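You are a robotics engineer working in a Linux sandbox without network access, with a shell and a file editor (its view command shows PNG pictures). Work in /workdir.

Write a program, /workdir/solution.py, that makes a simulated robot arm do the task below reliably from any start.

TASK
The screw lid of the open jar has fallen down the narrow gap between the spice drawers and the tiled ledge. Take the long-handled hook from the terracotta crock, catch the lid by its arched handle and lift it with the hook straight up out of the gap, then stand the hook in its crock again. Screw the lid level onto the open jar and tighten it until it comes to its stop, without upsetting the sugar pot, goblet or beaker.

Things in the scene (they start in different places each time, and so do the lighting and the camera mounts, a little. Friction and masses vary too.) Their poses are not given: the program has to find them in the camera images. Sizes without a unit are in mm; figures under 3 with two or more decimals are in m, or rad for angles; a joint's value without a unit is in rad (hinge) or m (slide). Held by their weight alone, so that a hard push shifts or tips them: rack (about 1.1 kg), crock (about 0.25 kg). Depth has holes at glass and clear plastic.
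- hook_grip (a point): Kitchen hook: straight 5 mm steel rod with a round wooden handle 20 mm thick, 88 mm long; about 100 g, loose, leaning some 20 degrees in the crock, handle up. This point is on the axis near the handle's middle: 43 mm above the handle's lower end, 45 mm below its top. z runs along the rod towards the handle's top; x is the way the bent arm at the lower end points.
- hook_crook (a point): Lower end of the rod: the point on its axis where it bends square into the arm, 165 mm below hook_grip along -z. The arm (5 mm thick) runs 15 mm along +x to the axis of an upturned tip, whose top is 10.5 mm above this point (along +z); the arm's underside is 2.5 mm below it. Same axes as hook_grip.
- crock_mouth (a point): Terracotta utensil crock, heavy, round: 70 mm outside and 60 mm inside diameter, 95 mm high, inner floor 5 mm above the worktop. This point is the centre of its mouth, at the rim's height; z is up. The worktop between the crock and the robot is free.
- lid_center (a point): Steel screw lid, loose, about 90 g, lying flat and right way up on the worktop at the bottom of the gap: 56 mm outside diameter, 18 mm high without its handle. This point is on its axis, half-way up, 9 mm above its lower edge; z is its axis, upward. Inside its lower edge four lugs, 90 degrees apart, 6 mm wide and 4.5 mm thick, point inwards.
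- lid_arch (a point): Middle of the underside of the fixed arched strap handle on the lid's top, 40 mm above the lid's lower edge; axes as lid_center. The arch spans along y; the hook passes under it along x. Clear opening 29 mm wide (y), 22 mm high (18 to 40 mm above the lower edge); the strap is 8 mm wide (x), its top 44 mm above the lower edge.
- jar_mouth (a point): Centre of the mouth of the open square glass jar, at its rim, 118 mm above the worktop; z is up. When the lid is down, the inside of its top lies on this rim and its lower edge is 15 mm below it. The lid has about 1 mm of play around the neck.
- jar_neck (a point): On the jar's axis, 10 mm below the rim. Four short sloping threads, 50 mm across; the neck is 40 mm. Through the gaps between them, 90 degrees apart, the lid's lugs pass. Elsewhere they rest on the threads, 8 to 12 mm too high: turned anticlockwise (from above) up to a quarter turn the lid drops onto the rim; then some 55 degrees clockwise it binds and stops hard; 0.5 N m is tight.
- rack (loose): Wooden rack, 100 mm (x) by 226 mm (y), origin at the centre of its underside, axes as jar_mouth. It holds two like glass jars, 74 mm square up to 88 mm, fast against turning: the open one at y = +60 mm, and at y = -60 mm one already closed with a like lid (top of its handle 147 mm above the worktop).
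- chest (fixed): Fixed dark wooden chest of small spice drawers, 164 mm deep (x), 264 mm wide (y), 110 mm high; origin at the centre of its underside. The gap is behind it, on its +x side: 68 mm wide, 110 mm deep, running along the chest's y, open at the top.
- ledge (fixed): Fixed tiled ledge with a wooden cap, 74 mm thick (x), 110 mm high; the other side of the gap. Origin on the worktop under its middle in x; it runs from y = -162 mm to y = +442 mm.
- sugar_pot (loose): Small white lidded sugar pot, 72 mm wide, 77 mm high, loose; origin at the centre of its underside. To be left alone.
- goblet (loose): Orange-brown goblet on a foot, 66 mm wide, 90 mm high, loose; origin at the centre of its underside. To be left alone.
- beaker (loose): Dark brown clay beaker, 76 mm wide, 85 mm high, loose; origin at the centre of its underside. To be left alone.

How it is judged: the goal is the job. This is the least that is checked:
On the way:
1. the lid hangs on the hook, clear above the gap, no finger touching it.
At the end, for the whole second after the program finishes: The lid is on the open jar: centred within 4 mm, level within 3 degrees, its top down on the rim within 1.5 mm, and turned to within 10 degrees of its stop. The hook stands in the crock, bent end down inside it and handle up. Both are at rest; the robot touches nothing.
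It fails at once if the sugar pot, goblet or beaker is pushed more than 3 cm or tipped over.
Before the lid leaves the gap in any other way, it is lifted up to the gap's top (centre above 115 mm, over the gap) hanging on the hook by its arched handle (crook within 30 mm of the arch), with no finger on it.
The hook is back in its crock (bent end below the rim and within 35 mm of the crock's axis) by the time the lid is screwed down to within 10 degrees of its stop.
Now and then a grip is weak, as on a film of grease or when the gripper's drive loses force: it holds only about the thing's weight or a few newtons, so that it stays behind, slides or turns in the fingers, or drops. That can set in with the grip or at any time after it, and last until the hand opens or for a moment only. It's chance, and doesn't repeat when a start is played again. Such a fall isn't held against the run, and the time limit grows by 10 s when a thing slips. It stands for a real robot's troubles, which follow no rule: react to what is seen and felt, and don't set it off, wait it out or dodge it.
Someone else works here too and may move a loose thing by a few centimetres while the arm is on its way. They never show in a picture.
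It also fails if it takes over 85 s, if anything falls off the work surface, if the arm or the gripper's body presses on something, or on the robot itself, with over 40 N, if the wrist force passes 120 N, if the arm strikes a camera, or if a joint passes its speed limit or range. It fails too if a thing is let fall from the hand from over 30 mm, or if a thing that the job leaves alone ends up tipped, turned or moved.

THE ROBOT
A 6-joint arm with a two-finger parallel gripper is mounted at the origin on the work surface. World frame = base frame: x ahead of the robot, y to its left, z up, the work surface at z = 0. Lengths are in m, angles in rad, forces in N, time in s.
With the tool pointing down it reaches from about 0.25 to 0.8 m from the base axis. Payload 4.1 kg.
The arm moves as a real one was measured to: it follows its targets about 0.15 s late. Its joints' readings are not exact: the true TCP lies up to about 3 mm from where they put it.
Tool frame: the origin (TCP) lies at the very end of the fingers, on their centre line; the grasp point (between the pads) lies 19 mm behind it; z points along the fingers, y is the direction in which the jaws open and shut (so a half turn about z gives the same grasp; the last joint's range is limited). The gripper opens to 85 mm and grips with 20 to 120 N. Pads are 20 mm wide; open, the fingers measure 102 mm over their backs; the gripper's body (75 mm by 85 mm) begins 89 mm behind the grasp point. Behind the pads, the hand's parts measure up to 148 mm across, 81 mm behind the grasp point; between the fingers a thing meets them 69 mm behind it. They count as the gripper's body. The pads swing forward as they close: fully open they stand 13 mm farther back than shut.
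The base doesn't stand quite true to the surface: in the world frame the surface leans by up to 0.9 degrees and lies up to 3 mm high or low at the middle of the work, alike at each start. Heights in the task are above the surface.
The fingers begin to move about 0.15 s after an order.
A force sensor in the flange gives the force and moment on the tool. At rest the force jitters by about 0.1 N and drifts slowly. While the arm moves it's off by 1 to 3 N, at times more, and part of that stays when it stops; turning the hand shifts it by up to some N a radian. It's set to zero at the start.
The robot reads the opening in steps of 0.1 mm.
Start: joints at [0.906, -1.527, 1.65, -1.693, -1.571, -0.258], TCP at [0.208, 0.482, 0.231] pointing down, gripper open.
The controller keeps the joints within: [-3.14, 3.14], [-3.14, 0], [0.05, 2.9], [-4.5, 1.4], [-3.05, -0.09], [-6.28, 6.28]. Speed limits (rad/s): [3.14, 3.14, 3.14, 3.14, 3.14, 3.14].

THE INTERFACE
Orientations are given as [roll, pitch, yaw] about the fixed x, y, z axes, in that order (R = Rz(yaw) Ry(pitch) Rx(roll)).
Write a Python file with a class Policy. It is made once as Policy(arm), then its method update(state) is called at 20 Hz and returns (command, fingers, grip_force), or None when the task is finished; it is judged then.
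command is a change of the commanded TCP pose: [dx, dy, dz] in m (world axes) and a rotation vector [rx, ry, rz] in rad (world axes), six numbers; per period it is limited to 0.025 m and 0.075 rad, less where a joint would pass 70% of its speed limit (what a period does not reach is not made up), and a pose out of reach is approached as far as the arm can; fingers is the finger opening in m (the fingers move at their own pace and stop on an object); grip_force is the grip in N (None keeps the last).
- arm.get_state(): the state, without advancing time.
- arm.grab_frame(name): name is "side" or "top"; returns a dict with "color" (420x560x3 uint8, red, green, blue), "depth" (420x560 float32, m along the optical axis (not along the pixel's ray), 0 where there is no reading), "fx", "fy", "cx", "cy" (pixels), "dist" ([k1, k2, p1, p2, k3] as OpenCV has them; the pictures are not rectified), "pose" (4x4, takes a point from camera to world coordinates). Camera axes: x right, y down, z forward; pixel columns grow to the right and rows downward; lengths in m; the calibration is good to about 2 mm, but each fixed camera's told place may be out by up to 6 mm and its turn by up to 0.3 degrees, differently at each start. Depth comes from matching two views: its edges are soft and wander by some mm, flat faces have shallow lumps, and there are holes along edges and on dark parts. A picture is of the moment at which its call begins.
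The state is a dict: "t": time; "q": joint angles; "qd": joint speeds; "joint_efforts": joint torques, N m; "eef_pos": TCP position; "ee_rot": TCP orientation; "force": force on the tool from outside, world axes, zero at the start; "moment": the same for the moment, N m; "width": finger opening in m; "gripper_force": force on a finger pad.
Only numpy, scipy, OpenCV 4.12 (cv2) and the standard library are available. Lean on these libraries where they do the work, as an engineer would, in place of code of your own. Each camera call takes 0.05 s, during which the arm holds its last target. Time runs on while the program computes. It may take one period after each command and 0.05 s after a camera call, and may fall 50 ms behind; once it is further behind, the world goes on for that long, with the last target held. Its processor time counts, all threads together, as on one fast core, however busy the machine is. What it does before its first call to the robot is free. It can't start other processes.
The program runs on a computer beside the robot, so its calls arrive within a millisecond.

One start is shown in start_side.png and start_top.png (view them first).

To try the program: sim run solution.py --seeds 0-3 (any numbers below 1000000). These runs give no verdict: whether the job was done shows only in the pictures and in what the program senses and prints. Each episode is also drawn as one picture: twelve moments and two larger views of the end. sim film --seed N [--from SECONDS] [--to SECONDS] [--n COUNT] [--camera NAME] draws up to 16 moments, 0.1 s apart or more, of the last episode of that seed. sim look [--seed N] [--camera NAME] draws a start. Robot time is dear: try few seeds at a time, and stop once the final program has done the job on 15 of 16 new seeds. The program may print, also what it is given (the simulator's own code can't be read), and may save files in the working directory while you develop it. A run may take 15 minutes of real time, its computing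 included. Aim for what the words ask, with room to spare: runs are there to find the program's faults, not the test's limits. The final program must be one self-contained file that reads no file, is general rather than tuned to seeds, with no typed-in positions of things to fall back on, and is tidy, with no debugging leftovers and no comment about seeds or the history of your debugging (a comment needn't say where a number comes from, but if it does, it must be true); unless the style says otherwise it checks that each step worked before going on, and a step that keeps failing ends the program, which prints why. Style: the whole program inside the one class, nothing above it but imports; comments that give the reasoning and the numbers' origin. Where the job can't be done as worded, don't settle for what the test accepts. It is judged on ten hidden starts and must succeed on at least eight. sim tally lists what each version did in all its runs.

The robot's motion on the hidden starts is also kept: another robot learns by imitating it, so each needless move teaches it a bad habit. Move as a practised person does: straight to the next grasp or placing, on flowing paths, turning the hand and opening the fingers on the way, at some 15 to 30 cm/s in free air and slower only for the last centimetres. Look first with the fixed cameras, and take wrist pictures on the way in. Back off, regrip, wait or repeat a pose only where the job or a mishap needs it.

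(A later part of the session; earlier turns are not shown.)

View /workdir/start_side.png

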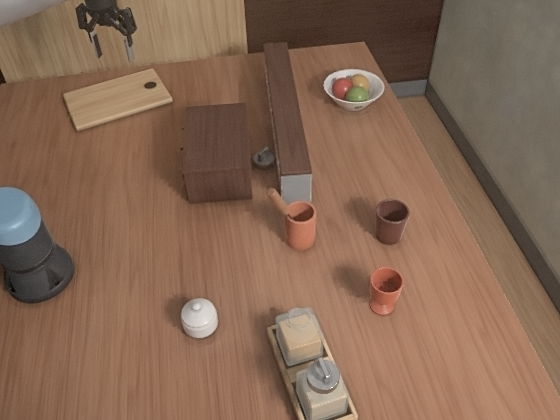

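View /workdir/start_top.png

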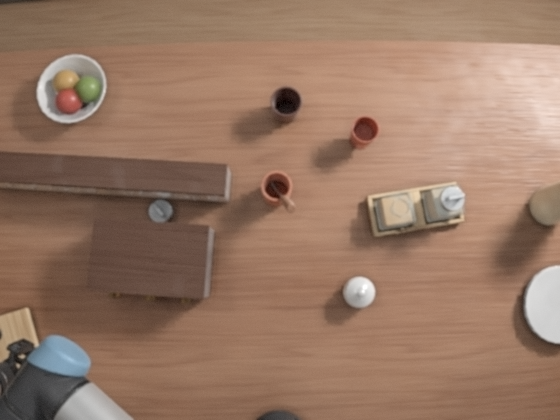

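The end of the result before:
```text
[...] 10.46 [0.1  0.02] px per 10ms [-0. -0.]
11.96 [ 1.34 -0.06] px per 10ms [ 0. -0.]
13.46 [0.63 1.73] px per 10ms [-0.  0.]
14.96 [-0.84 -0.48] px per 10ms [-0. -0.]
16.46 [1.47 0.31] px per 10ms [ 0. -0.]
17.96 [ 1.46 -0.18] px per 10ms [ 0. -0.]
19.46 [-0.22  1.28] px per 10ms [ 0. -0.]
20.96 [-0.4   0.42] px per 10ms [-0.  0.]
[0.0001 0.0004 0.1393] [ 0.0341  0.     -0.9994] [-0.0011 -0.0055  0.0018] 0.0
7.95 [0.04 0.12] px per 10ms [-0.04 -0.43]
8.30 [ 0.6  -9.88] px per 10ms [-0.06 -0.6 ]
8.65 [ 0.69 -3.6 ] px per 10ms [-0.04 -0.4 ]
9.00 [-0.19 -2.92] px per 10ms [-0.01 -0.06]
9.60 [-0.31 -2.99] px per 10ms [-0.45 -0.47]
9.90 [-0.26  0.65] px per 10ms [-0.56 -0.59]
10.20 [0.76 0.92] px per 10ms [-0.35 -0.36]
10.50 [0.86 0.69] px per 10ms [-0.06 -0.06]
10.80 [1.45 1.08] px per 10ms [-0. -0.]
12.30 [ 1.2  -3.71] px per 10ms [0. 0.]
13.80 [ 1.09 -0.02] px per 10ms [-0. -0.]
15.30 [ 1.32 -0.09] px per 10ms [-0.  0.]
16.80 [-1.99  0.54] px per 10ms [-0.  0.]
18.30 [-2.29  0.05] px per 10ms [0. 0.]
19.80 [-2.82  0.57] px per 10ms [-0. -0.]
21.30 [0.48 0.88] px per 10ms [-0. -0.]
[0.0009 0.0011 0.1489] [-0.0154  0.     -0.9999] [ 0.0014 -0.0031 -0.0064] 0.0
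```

```bash
cd /workdir; cat > hk.py <<'E'
from off import *
from scipy.spatial.transform import Rotation as Rot
from types import SimpleNamespace as NS
P.note=lambda *a:0
rows=[]
for k in(0,1):
    d=pickle.load(open('data/e1_%02d.pkl'%k,'rb'));F=d['frames']
    p=P(Arm(dict(state=F[0][1],top=[F[0][2]],side=[F[1][2]])));p.survey()
    side=[x for x in F if x[0]=='side'];p.sense(side[-18][1]);p.HOLD=.146;print(side[-18][1]['t'],side[-18][1]['width'])
    p.held=NS(crook=np.array([0,0,.146]),axis=-p.UP,spin=0.,zero=p.R.inv().apply(-p.axis*[1,1,0]),scores=0,sightings=[],rest=(p.p,p.R,p.crook))
    ims=[]
    for n,s,f in side[-16:]:
        p.arm=Arm(dict(state=s,side=[f]));v=p.look('side');c0=p.project(v,p.crook_at(v));p.sight_hook(v)
        v,right,foot,head=p.held.sightings[-1][:4];ch=p.debug
        im=cv2.cvtColor(cv2.resize((ch[-130:,20:-20]*255).astype(np.uint8),None,fx=3.5,fy=3.5),8)
        e=foot-c0;down=np.array([-right[1],right[0]])
        cv2.circle(im,(int((28.5+2*e@right)*3.5),int((90.5+2*e@down)*3.5)),3,(0,0,255),-1);ims.append(im)
    rows+=[np.hstack(ims[:8]),np.hstack(ims[8:])]
cv2.imwrite('o.png',np.vstack(rows))
E
python3 hk.py
```

View /workdir/o.png

```text
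6.2583 0.018209000000000003
Traceback (most recent call last):
  File "/workdir/hk.py", line 18, in <module>
    rows+=[np.hstack(ims[:8]),np.hstack(ims[8:])]
           ~~~~~~~~~^^^^^^^^^
ValueError: all the input array dimensions except for the concatenation axis must match exactly, but along dimension 0, the array at index 0 has size 378 and the array at index 1 has size 385
```

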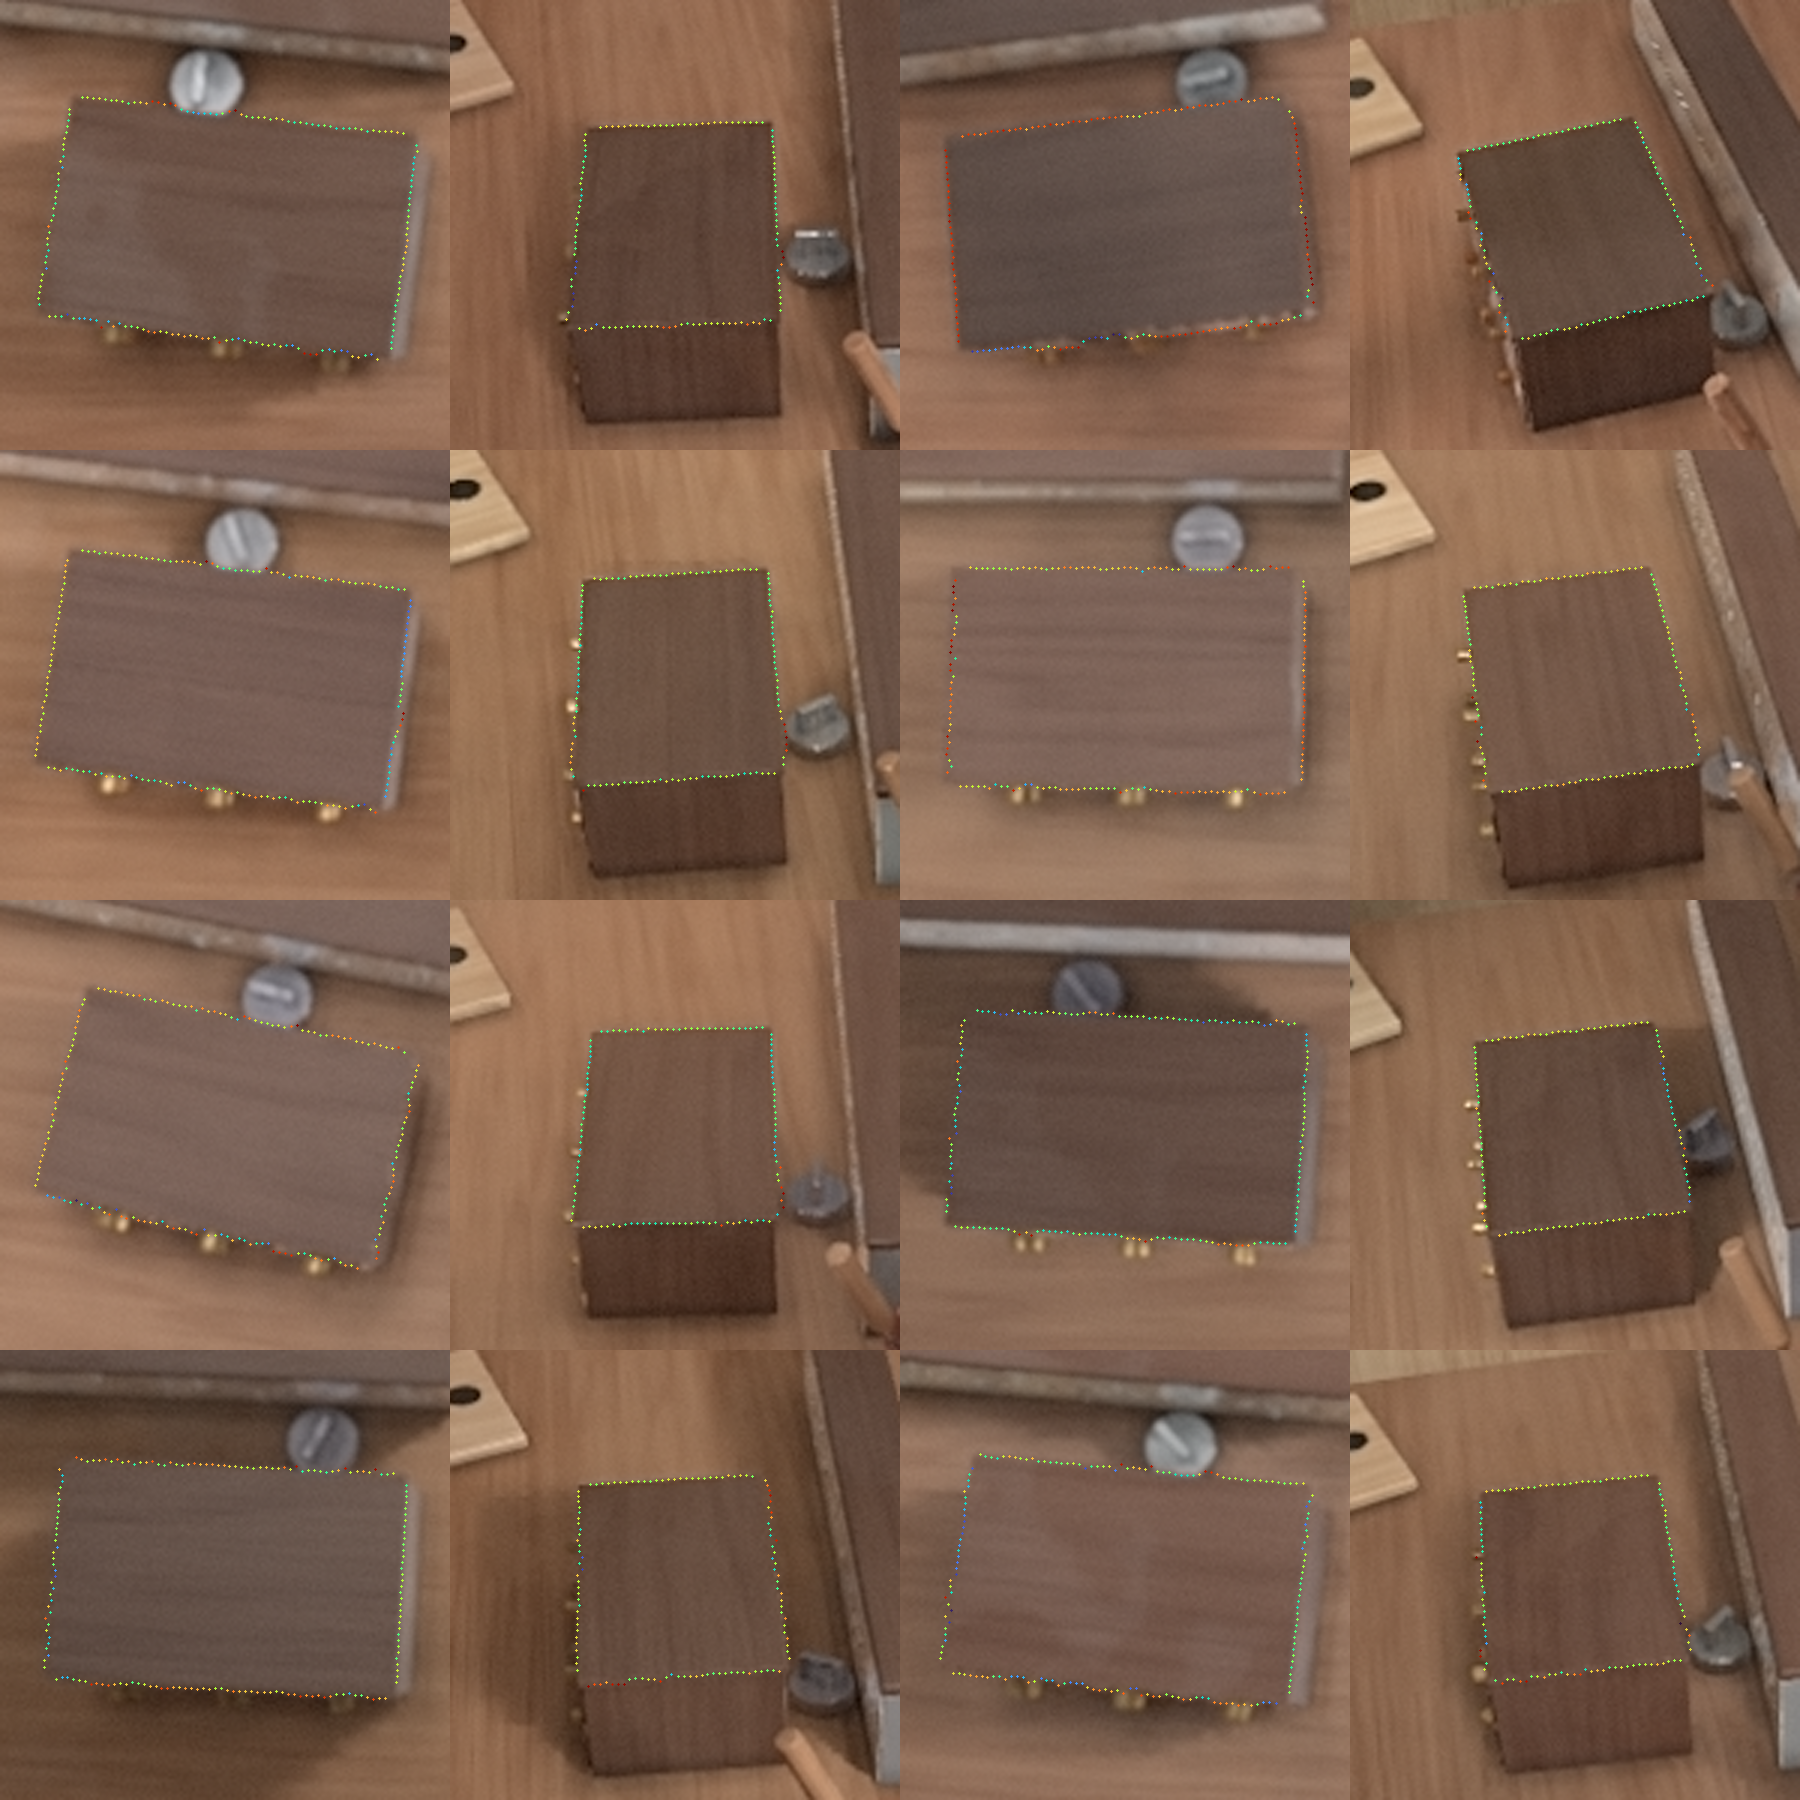

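```bash
cd /workdir; sed -i 's/ch\[-130:,20:-20\]/ch[-100:,20:-20]/; s/90.5+2/60.5+2/; s/side\[-18\]/side[-19]/g' hk.py; python3 hk.py
```

View /workdir/o.png

```text
5.0583 0.059998
5.4 0.059998
Traceback (most recent call last):
  File "/workdir/hk.py", line 18, in <module>
    rows+=[np.hstack(ims[:8]),np.hstack(ims[8:])]
           ~~~~~~~~~^^^^^^^^^
ValueError: all the input array dimensions except for the concatenation axis must match exactly, but along dimension 0, the array at index 0 has size 294 and the array at index 1 has size 343
```

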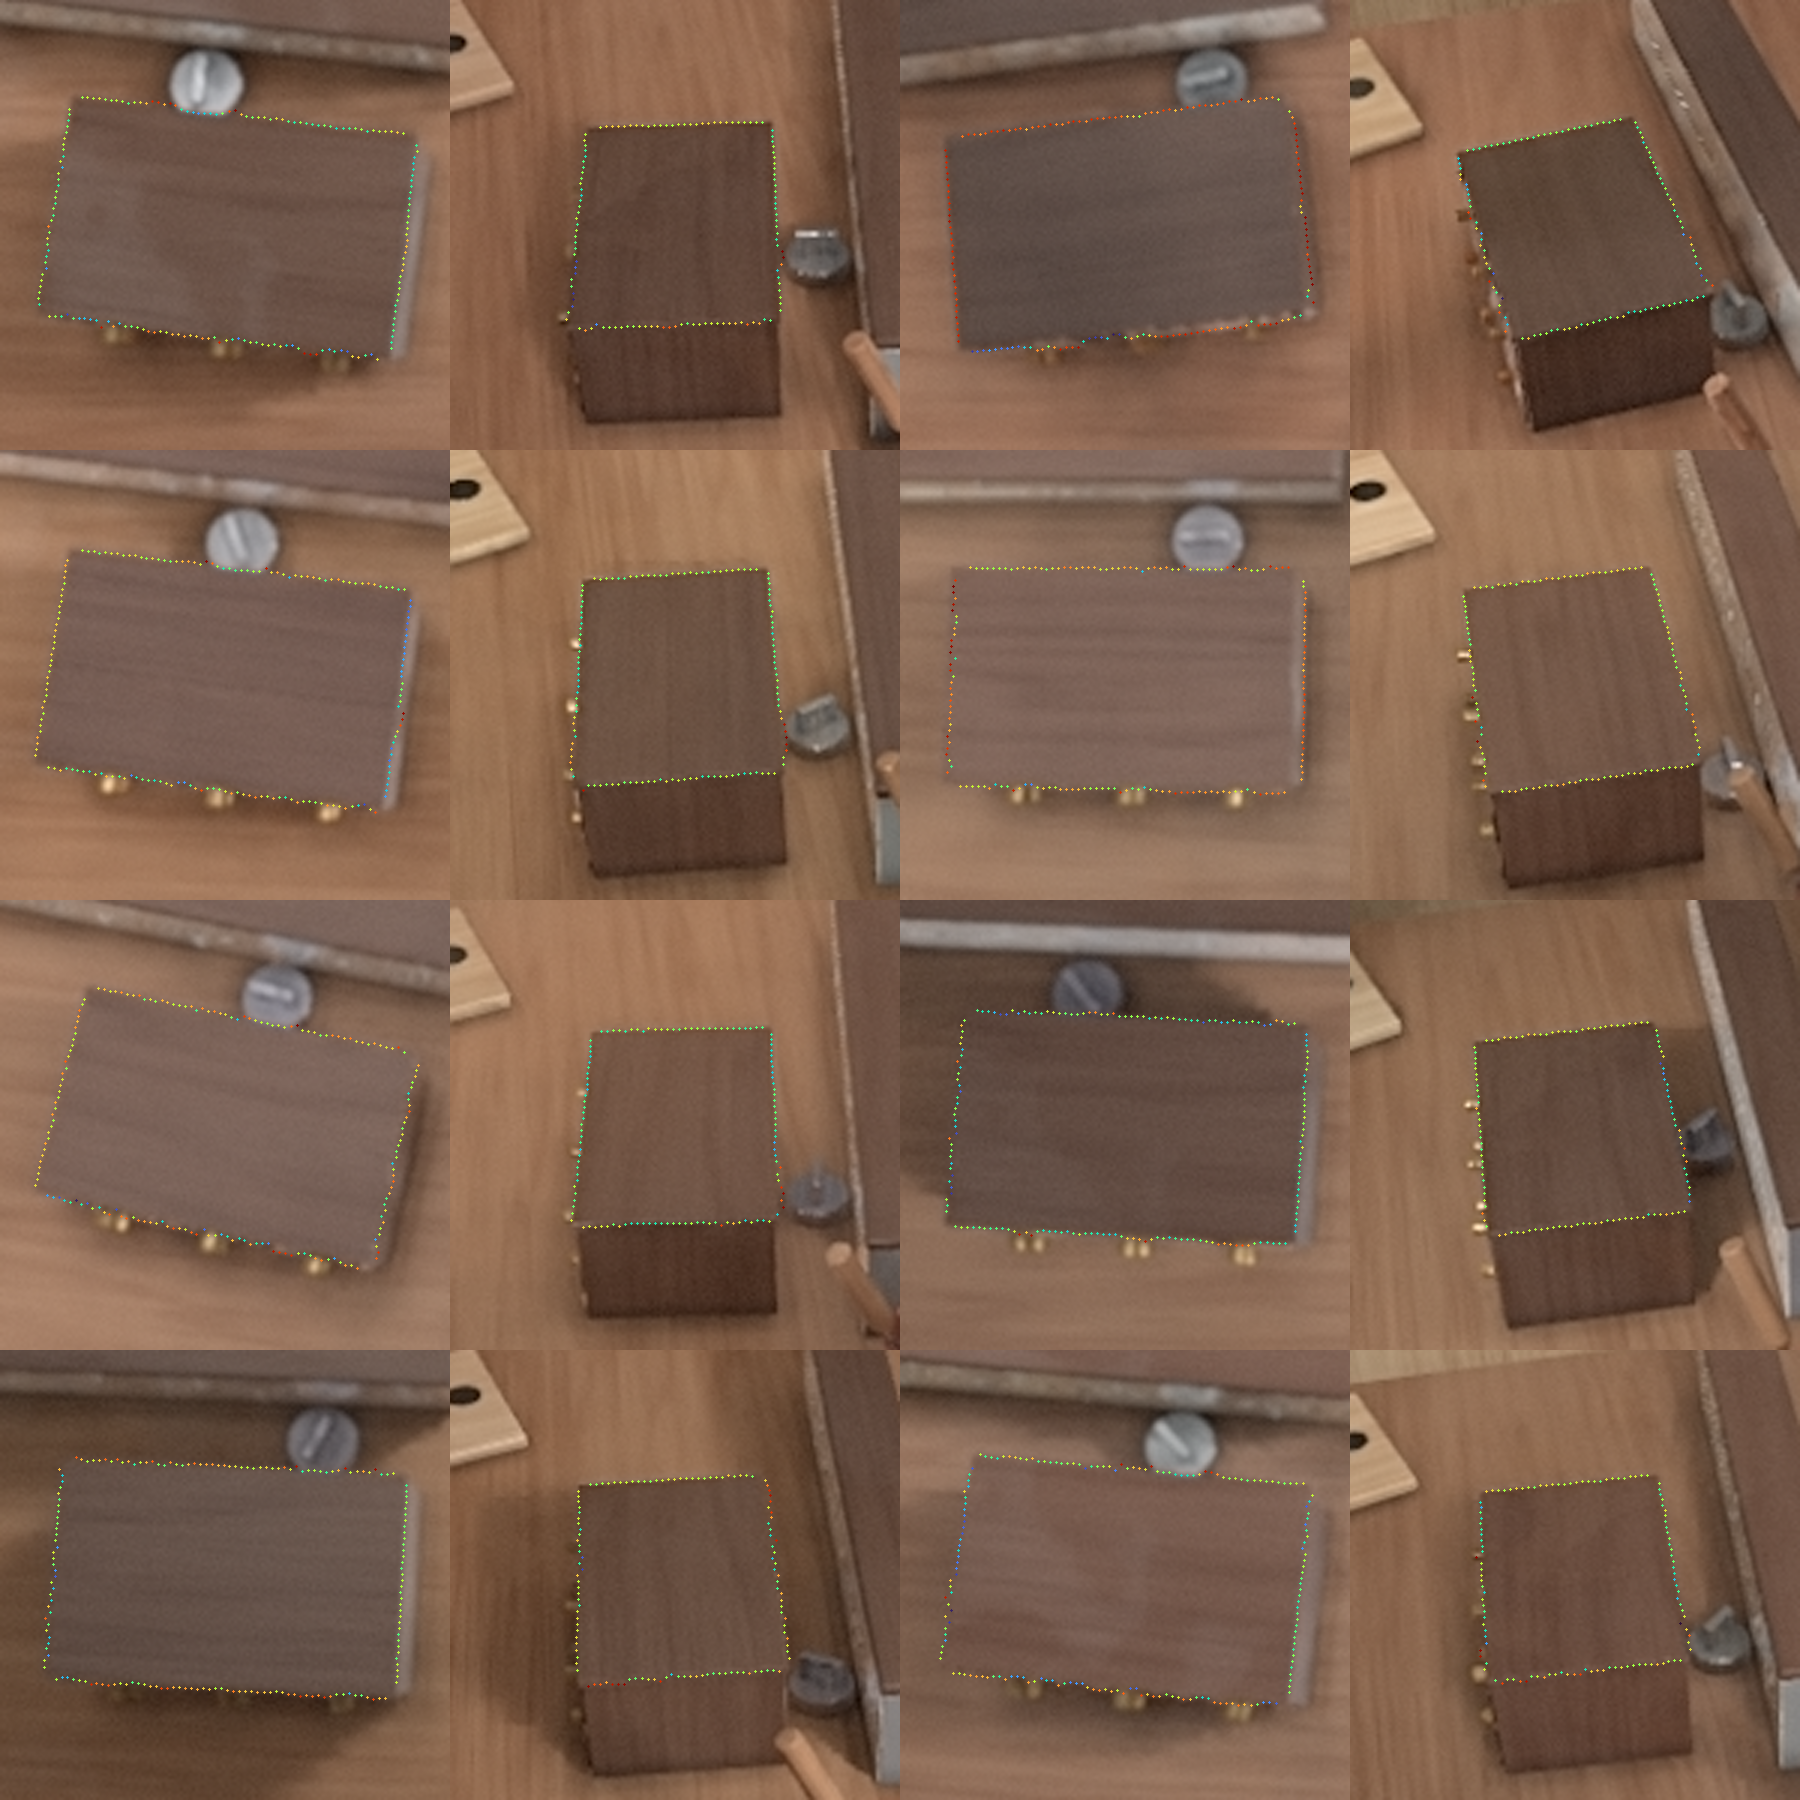

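```bash
cd /workdir; sed -i 's/ch\[-100:,20:-20\]/np.pad(ch,((60,0),(0,0)))[-130:,20:-20]/; s/60.5+2/90.5+2/; s/side\[-19\]/side[-18]/g' hk.py; python3 hk.py && cp o.png h.png
```

View /workdir/h.png

```text
6.2583 0.018209000000000003
6.6 0.018209000000000003
```

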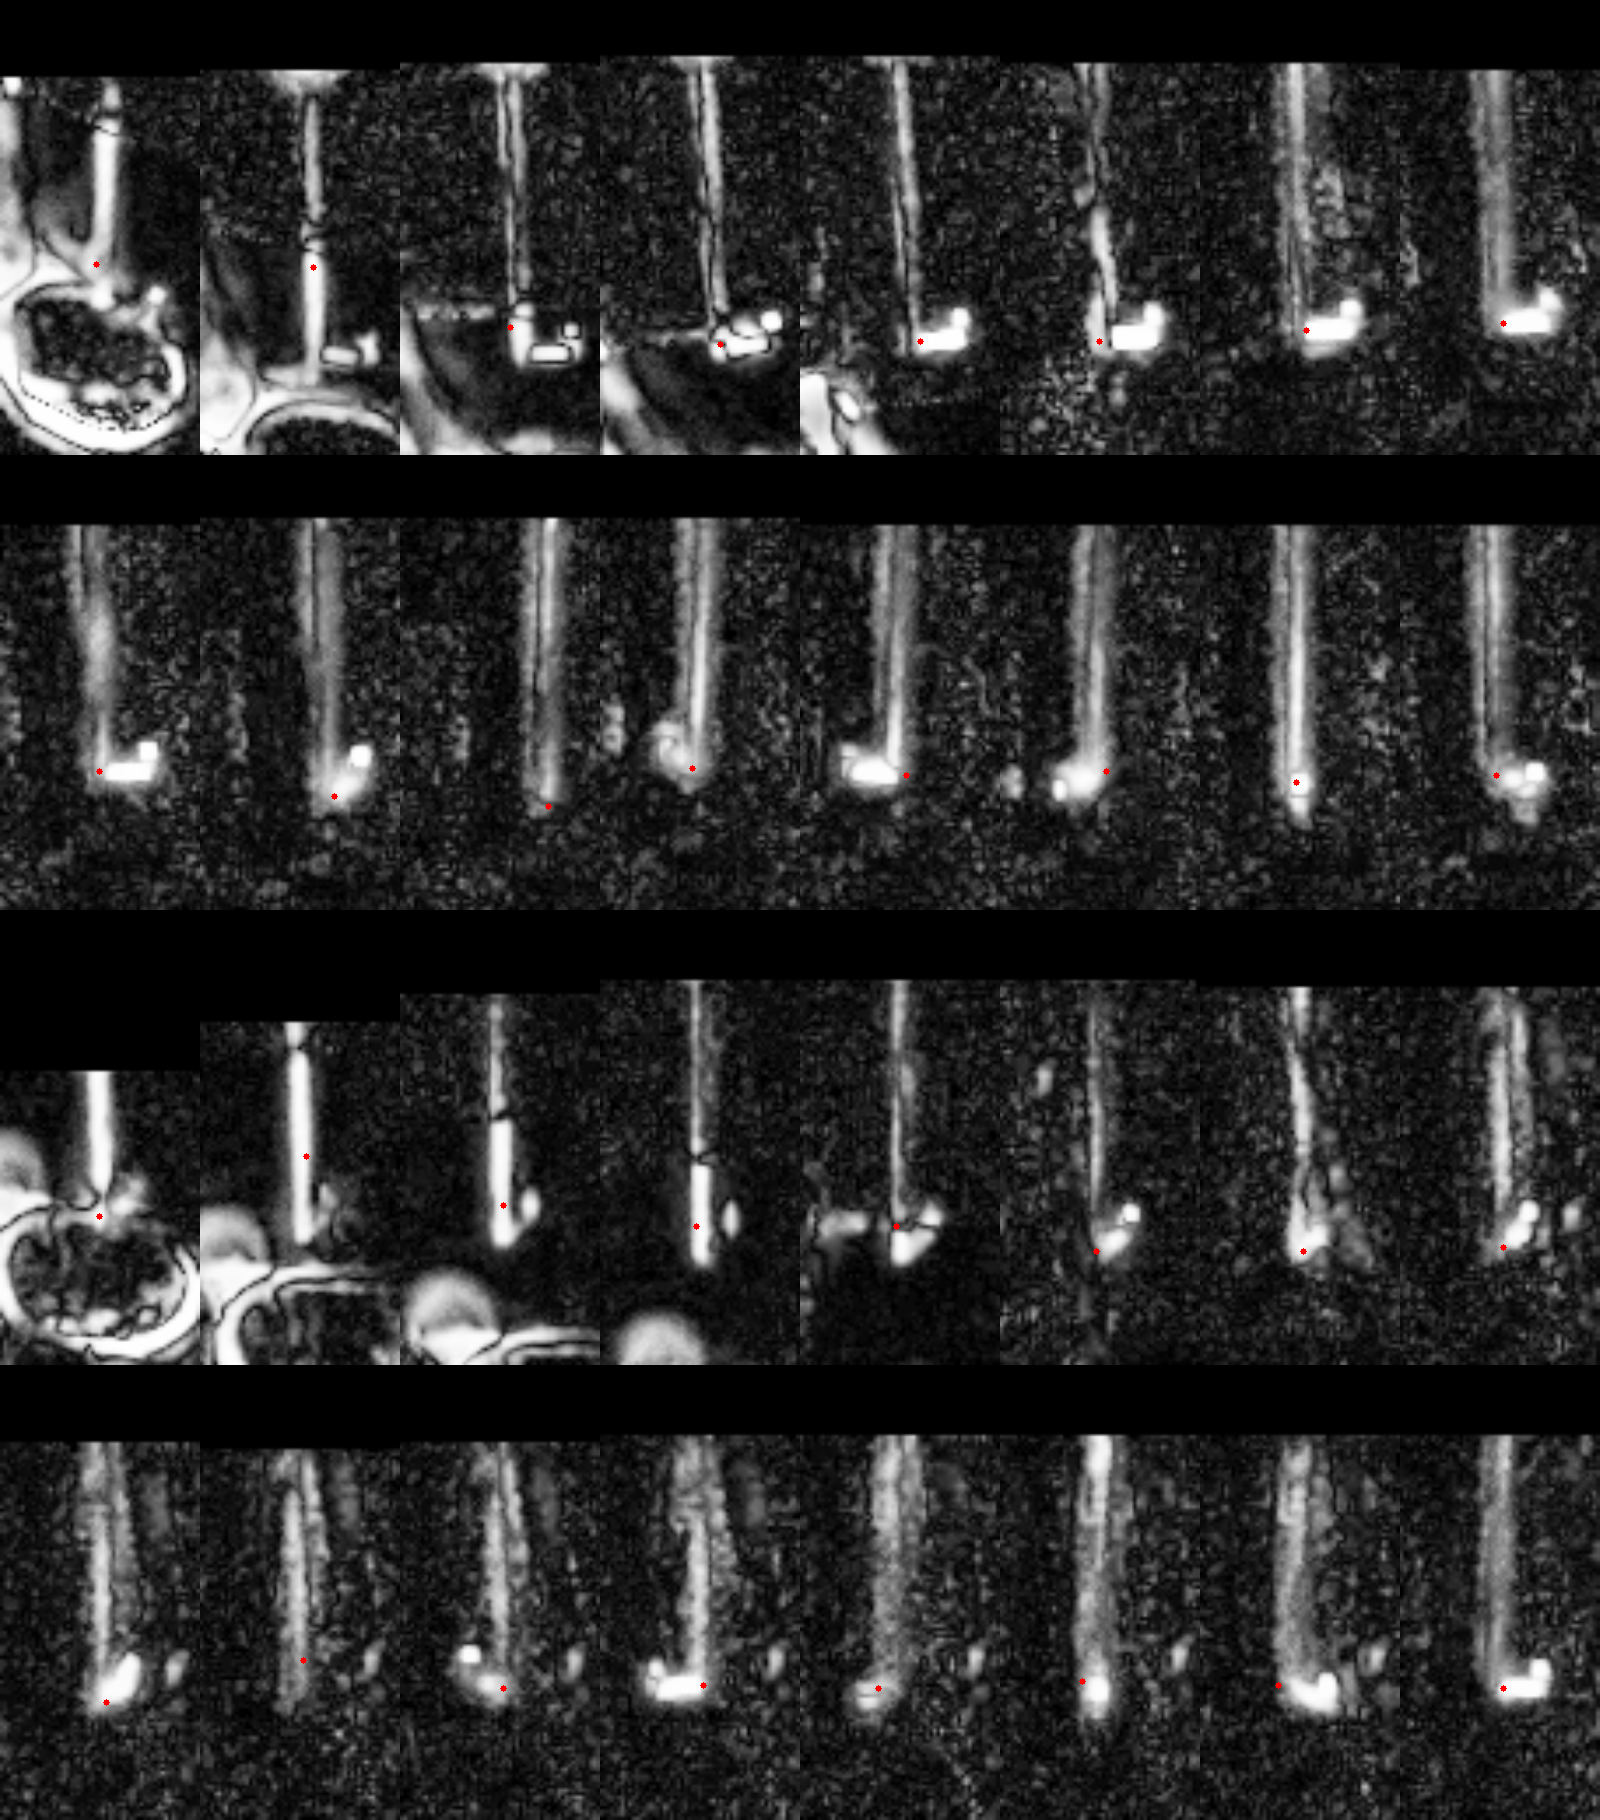

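```bash
cd /workdir; python3 - <<'E'
from ed import *
sub('contrast','''
    def novelty(self, view, uv):
        ratio = np.log((self.sample(view.color, uv) + np.float32(8)) / (self.sample(self.backdrop.color, uv) + np.float32(8)))
        ratio = np.clip(128 + 200 * ratio, 0, 255).astype(np.uint8)
        ratio = (ratio.astype(np.float32) - cv2.medianBlur(ratio, 25)) / 200
        change = np.tanh(np.hypot(ratio.mean(axis=2), 1.5 * (ratio[..., 0] - ratio[..., 2])) / 0.15)
        in_front = ((view.depth == 0) | (view.depth < self.backdrop.depth - 0.012)).astype(np.float32)
        in_front = np.minimum(1, 2 * cv2.GaussianBlur(self.sample(in_front, uv), (0, 0), 3))
        return (change + 0.25) * in_front
''')
sub('sight_hook','''
    def sight_hook(self, view):
        held = self.held
        crook, axis = self.crook_at(view), view.R.apply(held.axis)
        foot, head = self.project(view, np.array([crook, crook + 0.05 * axis]))
        down = self.unit(foot - head)
        axes = np.array([[down[1], -down[0]], down])

        def grid(margin):
            return np.dstack(np.meshgrid(np.arange(-11 - margin, 11.1 + margin, 0.5), np.arange(-20 - margin, 10.1 + margin, 0.5)))

        patch, cell = self.novelty(view, foot + grid(self.SEARCH) @ axes), grid(0)
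        arms = (view.R * self.hook_axes(self.SPINS)).apply([0.015, 0, 0])
        bends = (self.project(view, crook + np.stack([arms, arms + 0.008 * axis], axis=1)) - foot) @ axes.T
        matches = []
        for elbow, tip in bends:
            shape = np.zeros(np.multiply(cell.shape[:2], 4), np.uint8)
            line = (np.array([[0, -25], [0, 0], elbow, tip]) - cell[0, 0]) * 8 + 1.5
            cv2.polylines(shape, [line.round().astype(np.int32)], False, 255, 20)
            shape = cv2.resize(shape, cell.shape[1::-1], interpolation=cv2.INTER_AREA).astype(np.float32)
            matches.append(cv2.matchTemplate(patch, cv2.GaussianBlur(shape, (0, 0), 1.5), cv2.TM_CCOEFF_NORMED))
        self.debug = patch
        held.sightings.append(SimpleNamespace(camera=view.camera, p=view.p - held.shift, R=view.R, foot=foot, axes=axes, matches=np.array(matches)))
        return self.solve_hook()
''')
sub('solve_hook','''
    def solve_hook(self):
        held = self.held
        fits = sum(seen.matches.max(axis=(1, 2)) for seen in held.sightings) + 0.03 * np.cos(self.SPINS)
        best = np.argmax(fits)
        held.spin = self.SPINS[best]

        ranges = np.arange(-0.009, 0.0091, 0.00075), np.arange(-0.014, 0.0141, 0.001), np.arange(-0.015, 0.0151, 0.001)
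        trials = np.stack(np.meshgrid(*ranges, indexing="ij"), axis=-1)
        score = -0.5 * np.sum((trials / [0.003, 0.004, 0.006]) ** 2, axis=-1)
        for seen in held.sightings:
            crook = seen.p + seen.R.apply([0, 0, self.HOLD])
            uv = self.project(seen, crook + 1e-3 * np.array([[0, 0, 0], [1, 0, 0], [0, 1, 0], seen.R.apply(held.swing)]))
            cell = ((uv[0] - seen.foot + trials @ (uv[1:] - uv[0]) * 1e3) @ seen.axes.T + self.SEARCH) * 2
            match = self.sample(seen.matches[best], cell.reshape(len(cell), -1, 2)).reshape(score.shape)
            score += 25 * match
        weight = np.exp(score - score.max())
        weight /= weight.sum()
        dx, dy, swing = np.tensordot(weight, trials, 3)
        held.crook = np.array([0, 0, self.HOLD]) + swing * held.swing
        held.axis = self.unit(np.array([0, 0, -0.019]) - held.crook)
        shift = np.array([dx, dy, 0.0])
        self.recalibrate(shift - held.shift)
        held.shift = shift
        self.note("hook seen", np.array([dx, dy, swing]) * 1e3, "spin %.0f (%.0f)" % (np.degrees(held.spin), np.degrees(self.SPINS[seen.matches.max(axis=(1, 2)).argmax()])),
                  "match %.2f of %.2f" % (np.sum(weight * match), seen.matches.max()))
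        return np.sum(weight * match)
''')
rep("    HANG_HEIGHT = 0.0375\n","    HANG_HEIGHT = 0.0375\n    SEARCH = 10\n    SPINS = np.radians(np.arange(-180, 180, 10))\n")
rep("self.backdrops = [side.color]","self.backdrop = side")
E
cat > hk.py <<'E'
from off import *
from scipy.spatial.transform import Rotation as Rot
from types import SimpleNamespace as NS
P.note=lambda s,*a:print(*a) if a[0]=='hook seen' else 0
rows=[]
for k in(0,1):
    d=pickle.load(open('data/e1_%02d.pkl'%k,'rb'));F=d['frames']
    p=P(Arm(dict(state=F[0][1],top=[F[0][2]],side=[F[1][2]])));p.survey()
    side=[x for x in F if x[0]=='side'];p.sense(side[-18][1]);p.HOLD=.146
    x=p.R.apply([1,0,0]);z=p.R.apply([0,0,1])
    p.held=NS(crook=np.array([0,0,.146]),axis=-p.UP,spin=0.,zero=p.R.inv().apply(-p.axis*[1,1,0]),sightings=[],shift=np.zeros(3),swing=np.array([1,0,-x[2]/z[2]]))
    ims=[]
    for n,s,f in side[-16:]:
        p.arm=Arm(dict(state=s,side=[f]));v=p.look('side');t=time.time();p.sight_hook(v);t=time.time()-t
        S=p.held.sightings[-1];ch=p.debug
        im=cv2.cvtColor(cv2.resize((ch*200).astype(np.uint8),None,fx=2.5,fy=2.5),8)
        e=(p.project(v,p.crook_at(p))-S.foot)@S.axes.T
        cv2.circle(im,(int((42.5+2*e[0])*2.5),int((60.5+2*e[1])*2.5)),3,(0,0,255),-1);ims.append(im)
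    rows+=[np.hstack(ims[:8]),np.hstack(ims[8:])];print(t)
cv2.imwrite('h.png',np.vstack(rows))
E
python3 hk.py
```

View /workdir/h.png

```text
hook seen [0.1206 1.445  0.2349] spin 10 (140) match 0.69 of 0.73
hook seen [-0.2774 -1.2789  1.5861] spin -160 (-160) match 0.53 of 0.72
hook seen [ 1.0846  2.1146 -0.1223] spin 10 (0) match 0.80 of 0.83
hook seen [ 1.3436  2.278  -0.3287] spin 10 (10) match 0.75 of 0.77
hook seen [ 1.9013  2.4257 -0.6864] spin 10 (10) match 0.80 of 0.83
hook seen [ 1.7918  2.3477 -0.5562] spin 10 (10) match 0.78 of 0.79
hook seen [ 1.7577  2.3381 -0.5299] spin 10 (20) match 0.68 of 0.69
hook seen [ 1.801   2.3474 -0.5005] spin 10 (10) match 0.79 of 0.80
hook seen [ 1.8952  2.3707 -0.4973] spin 10 (10) match 0.79 of 0.80
hook seen [ 2.5954  2.1415 -1.1657] spin 10 (0) match 0.78 of 0.81
hook seen [ 2.3386  2.1918 -0.9139] spin 10 (30) match 0.75 of 0.79
hook seen [1.5307 2.7243 0.0321] spin 10 (0) match 0.73 of 0.79
hook seen [1.2361 3.1002 0.4067] spin 10 (-20) match 0.74 of 0.80
hook seen [1.0216 3.3066 0.6513] spin 10 (-90) match 0.75 of 0.81
hook seen [0.844 3.311 0.769] spin 10 (-160) match 0.76 of 0.82
hook seen [0.794  3.2619 0.765 ] spin 10 (90) match 0.72 of 0.73
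0.0732426643371582
hook seen [-0.7923  2.0476  2.343 ] spin -20 (-20) match 0.77 of 0.81
hook seen [-0.4056  1.192   1.6264] spin -10 (-140) match 0.71 of 0.79
hook seen [-0.5746  0.6547  1.5932] spin -10 (-10) match 0.86 of 0.88
hook seen [-0.7814  0.2949  1.7128] spin -10 (-10) match 0.85 of 0.87
hook seen [-1.121  -0.3519  1.9292] spin -10 (-10) match 0.83 of 0.85
hook seen [-1.1727 -0.4155  1.9162] spin -10 (-10) match 0.80 of 0.81
hook seen [-1.1876 -0.5664  2.139 ] spin -10 (0) match 0.74 of 0.76
hook seen [-1.1377 -0.4769  2.1322] spin -10 (0) match 0.71 of 0.73
hook seen [-1.1778 -0.5973  2.2718] spin -10 (-10) match 0.76 of 0.76
hook seen [-0.3798  0.2143  0.3526] spin -10 (-40) match 0.66 of 0.69
hook seen [-0.2331  0.4376  0.0067] spin -10 (-10) match 0.75 of 0.77
hook seen [-0.2955  0.5044  0.2214] spin -10 (-30) match 0.76 of 0.78
hook seen [-0.4308  0.5533  0.4133] spin -10 (0) match 0.66 of 0.75
hook seen [-0.5903  0.4595  0.2182] spin -10 (150) match 0.61 of 0.80
hook seen [-0.6968  0.351  -0.1601] spin -10 (60) match 0.65 of 0.76
hook seen [-0.73    0.3293 -0.2915] spin -10 (0) match 0.77 of 0.78
0.0751187801361084
```

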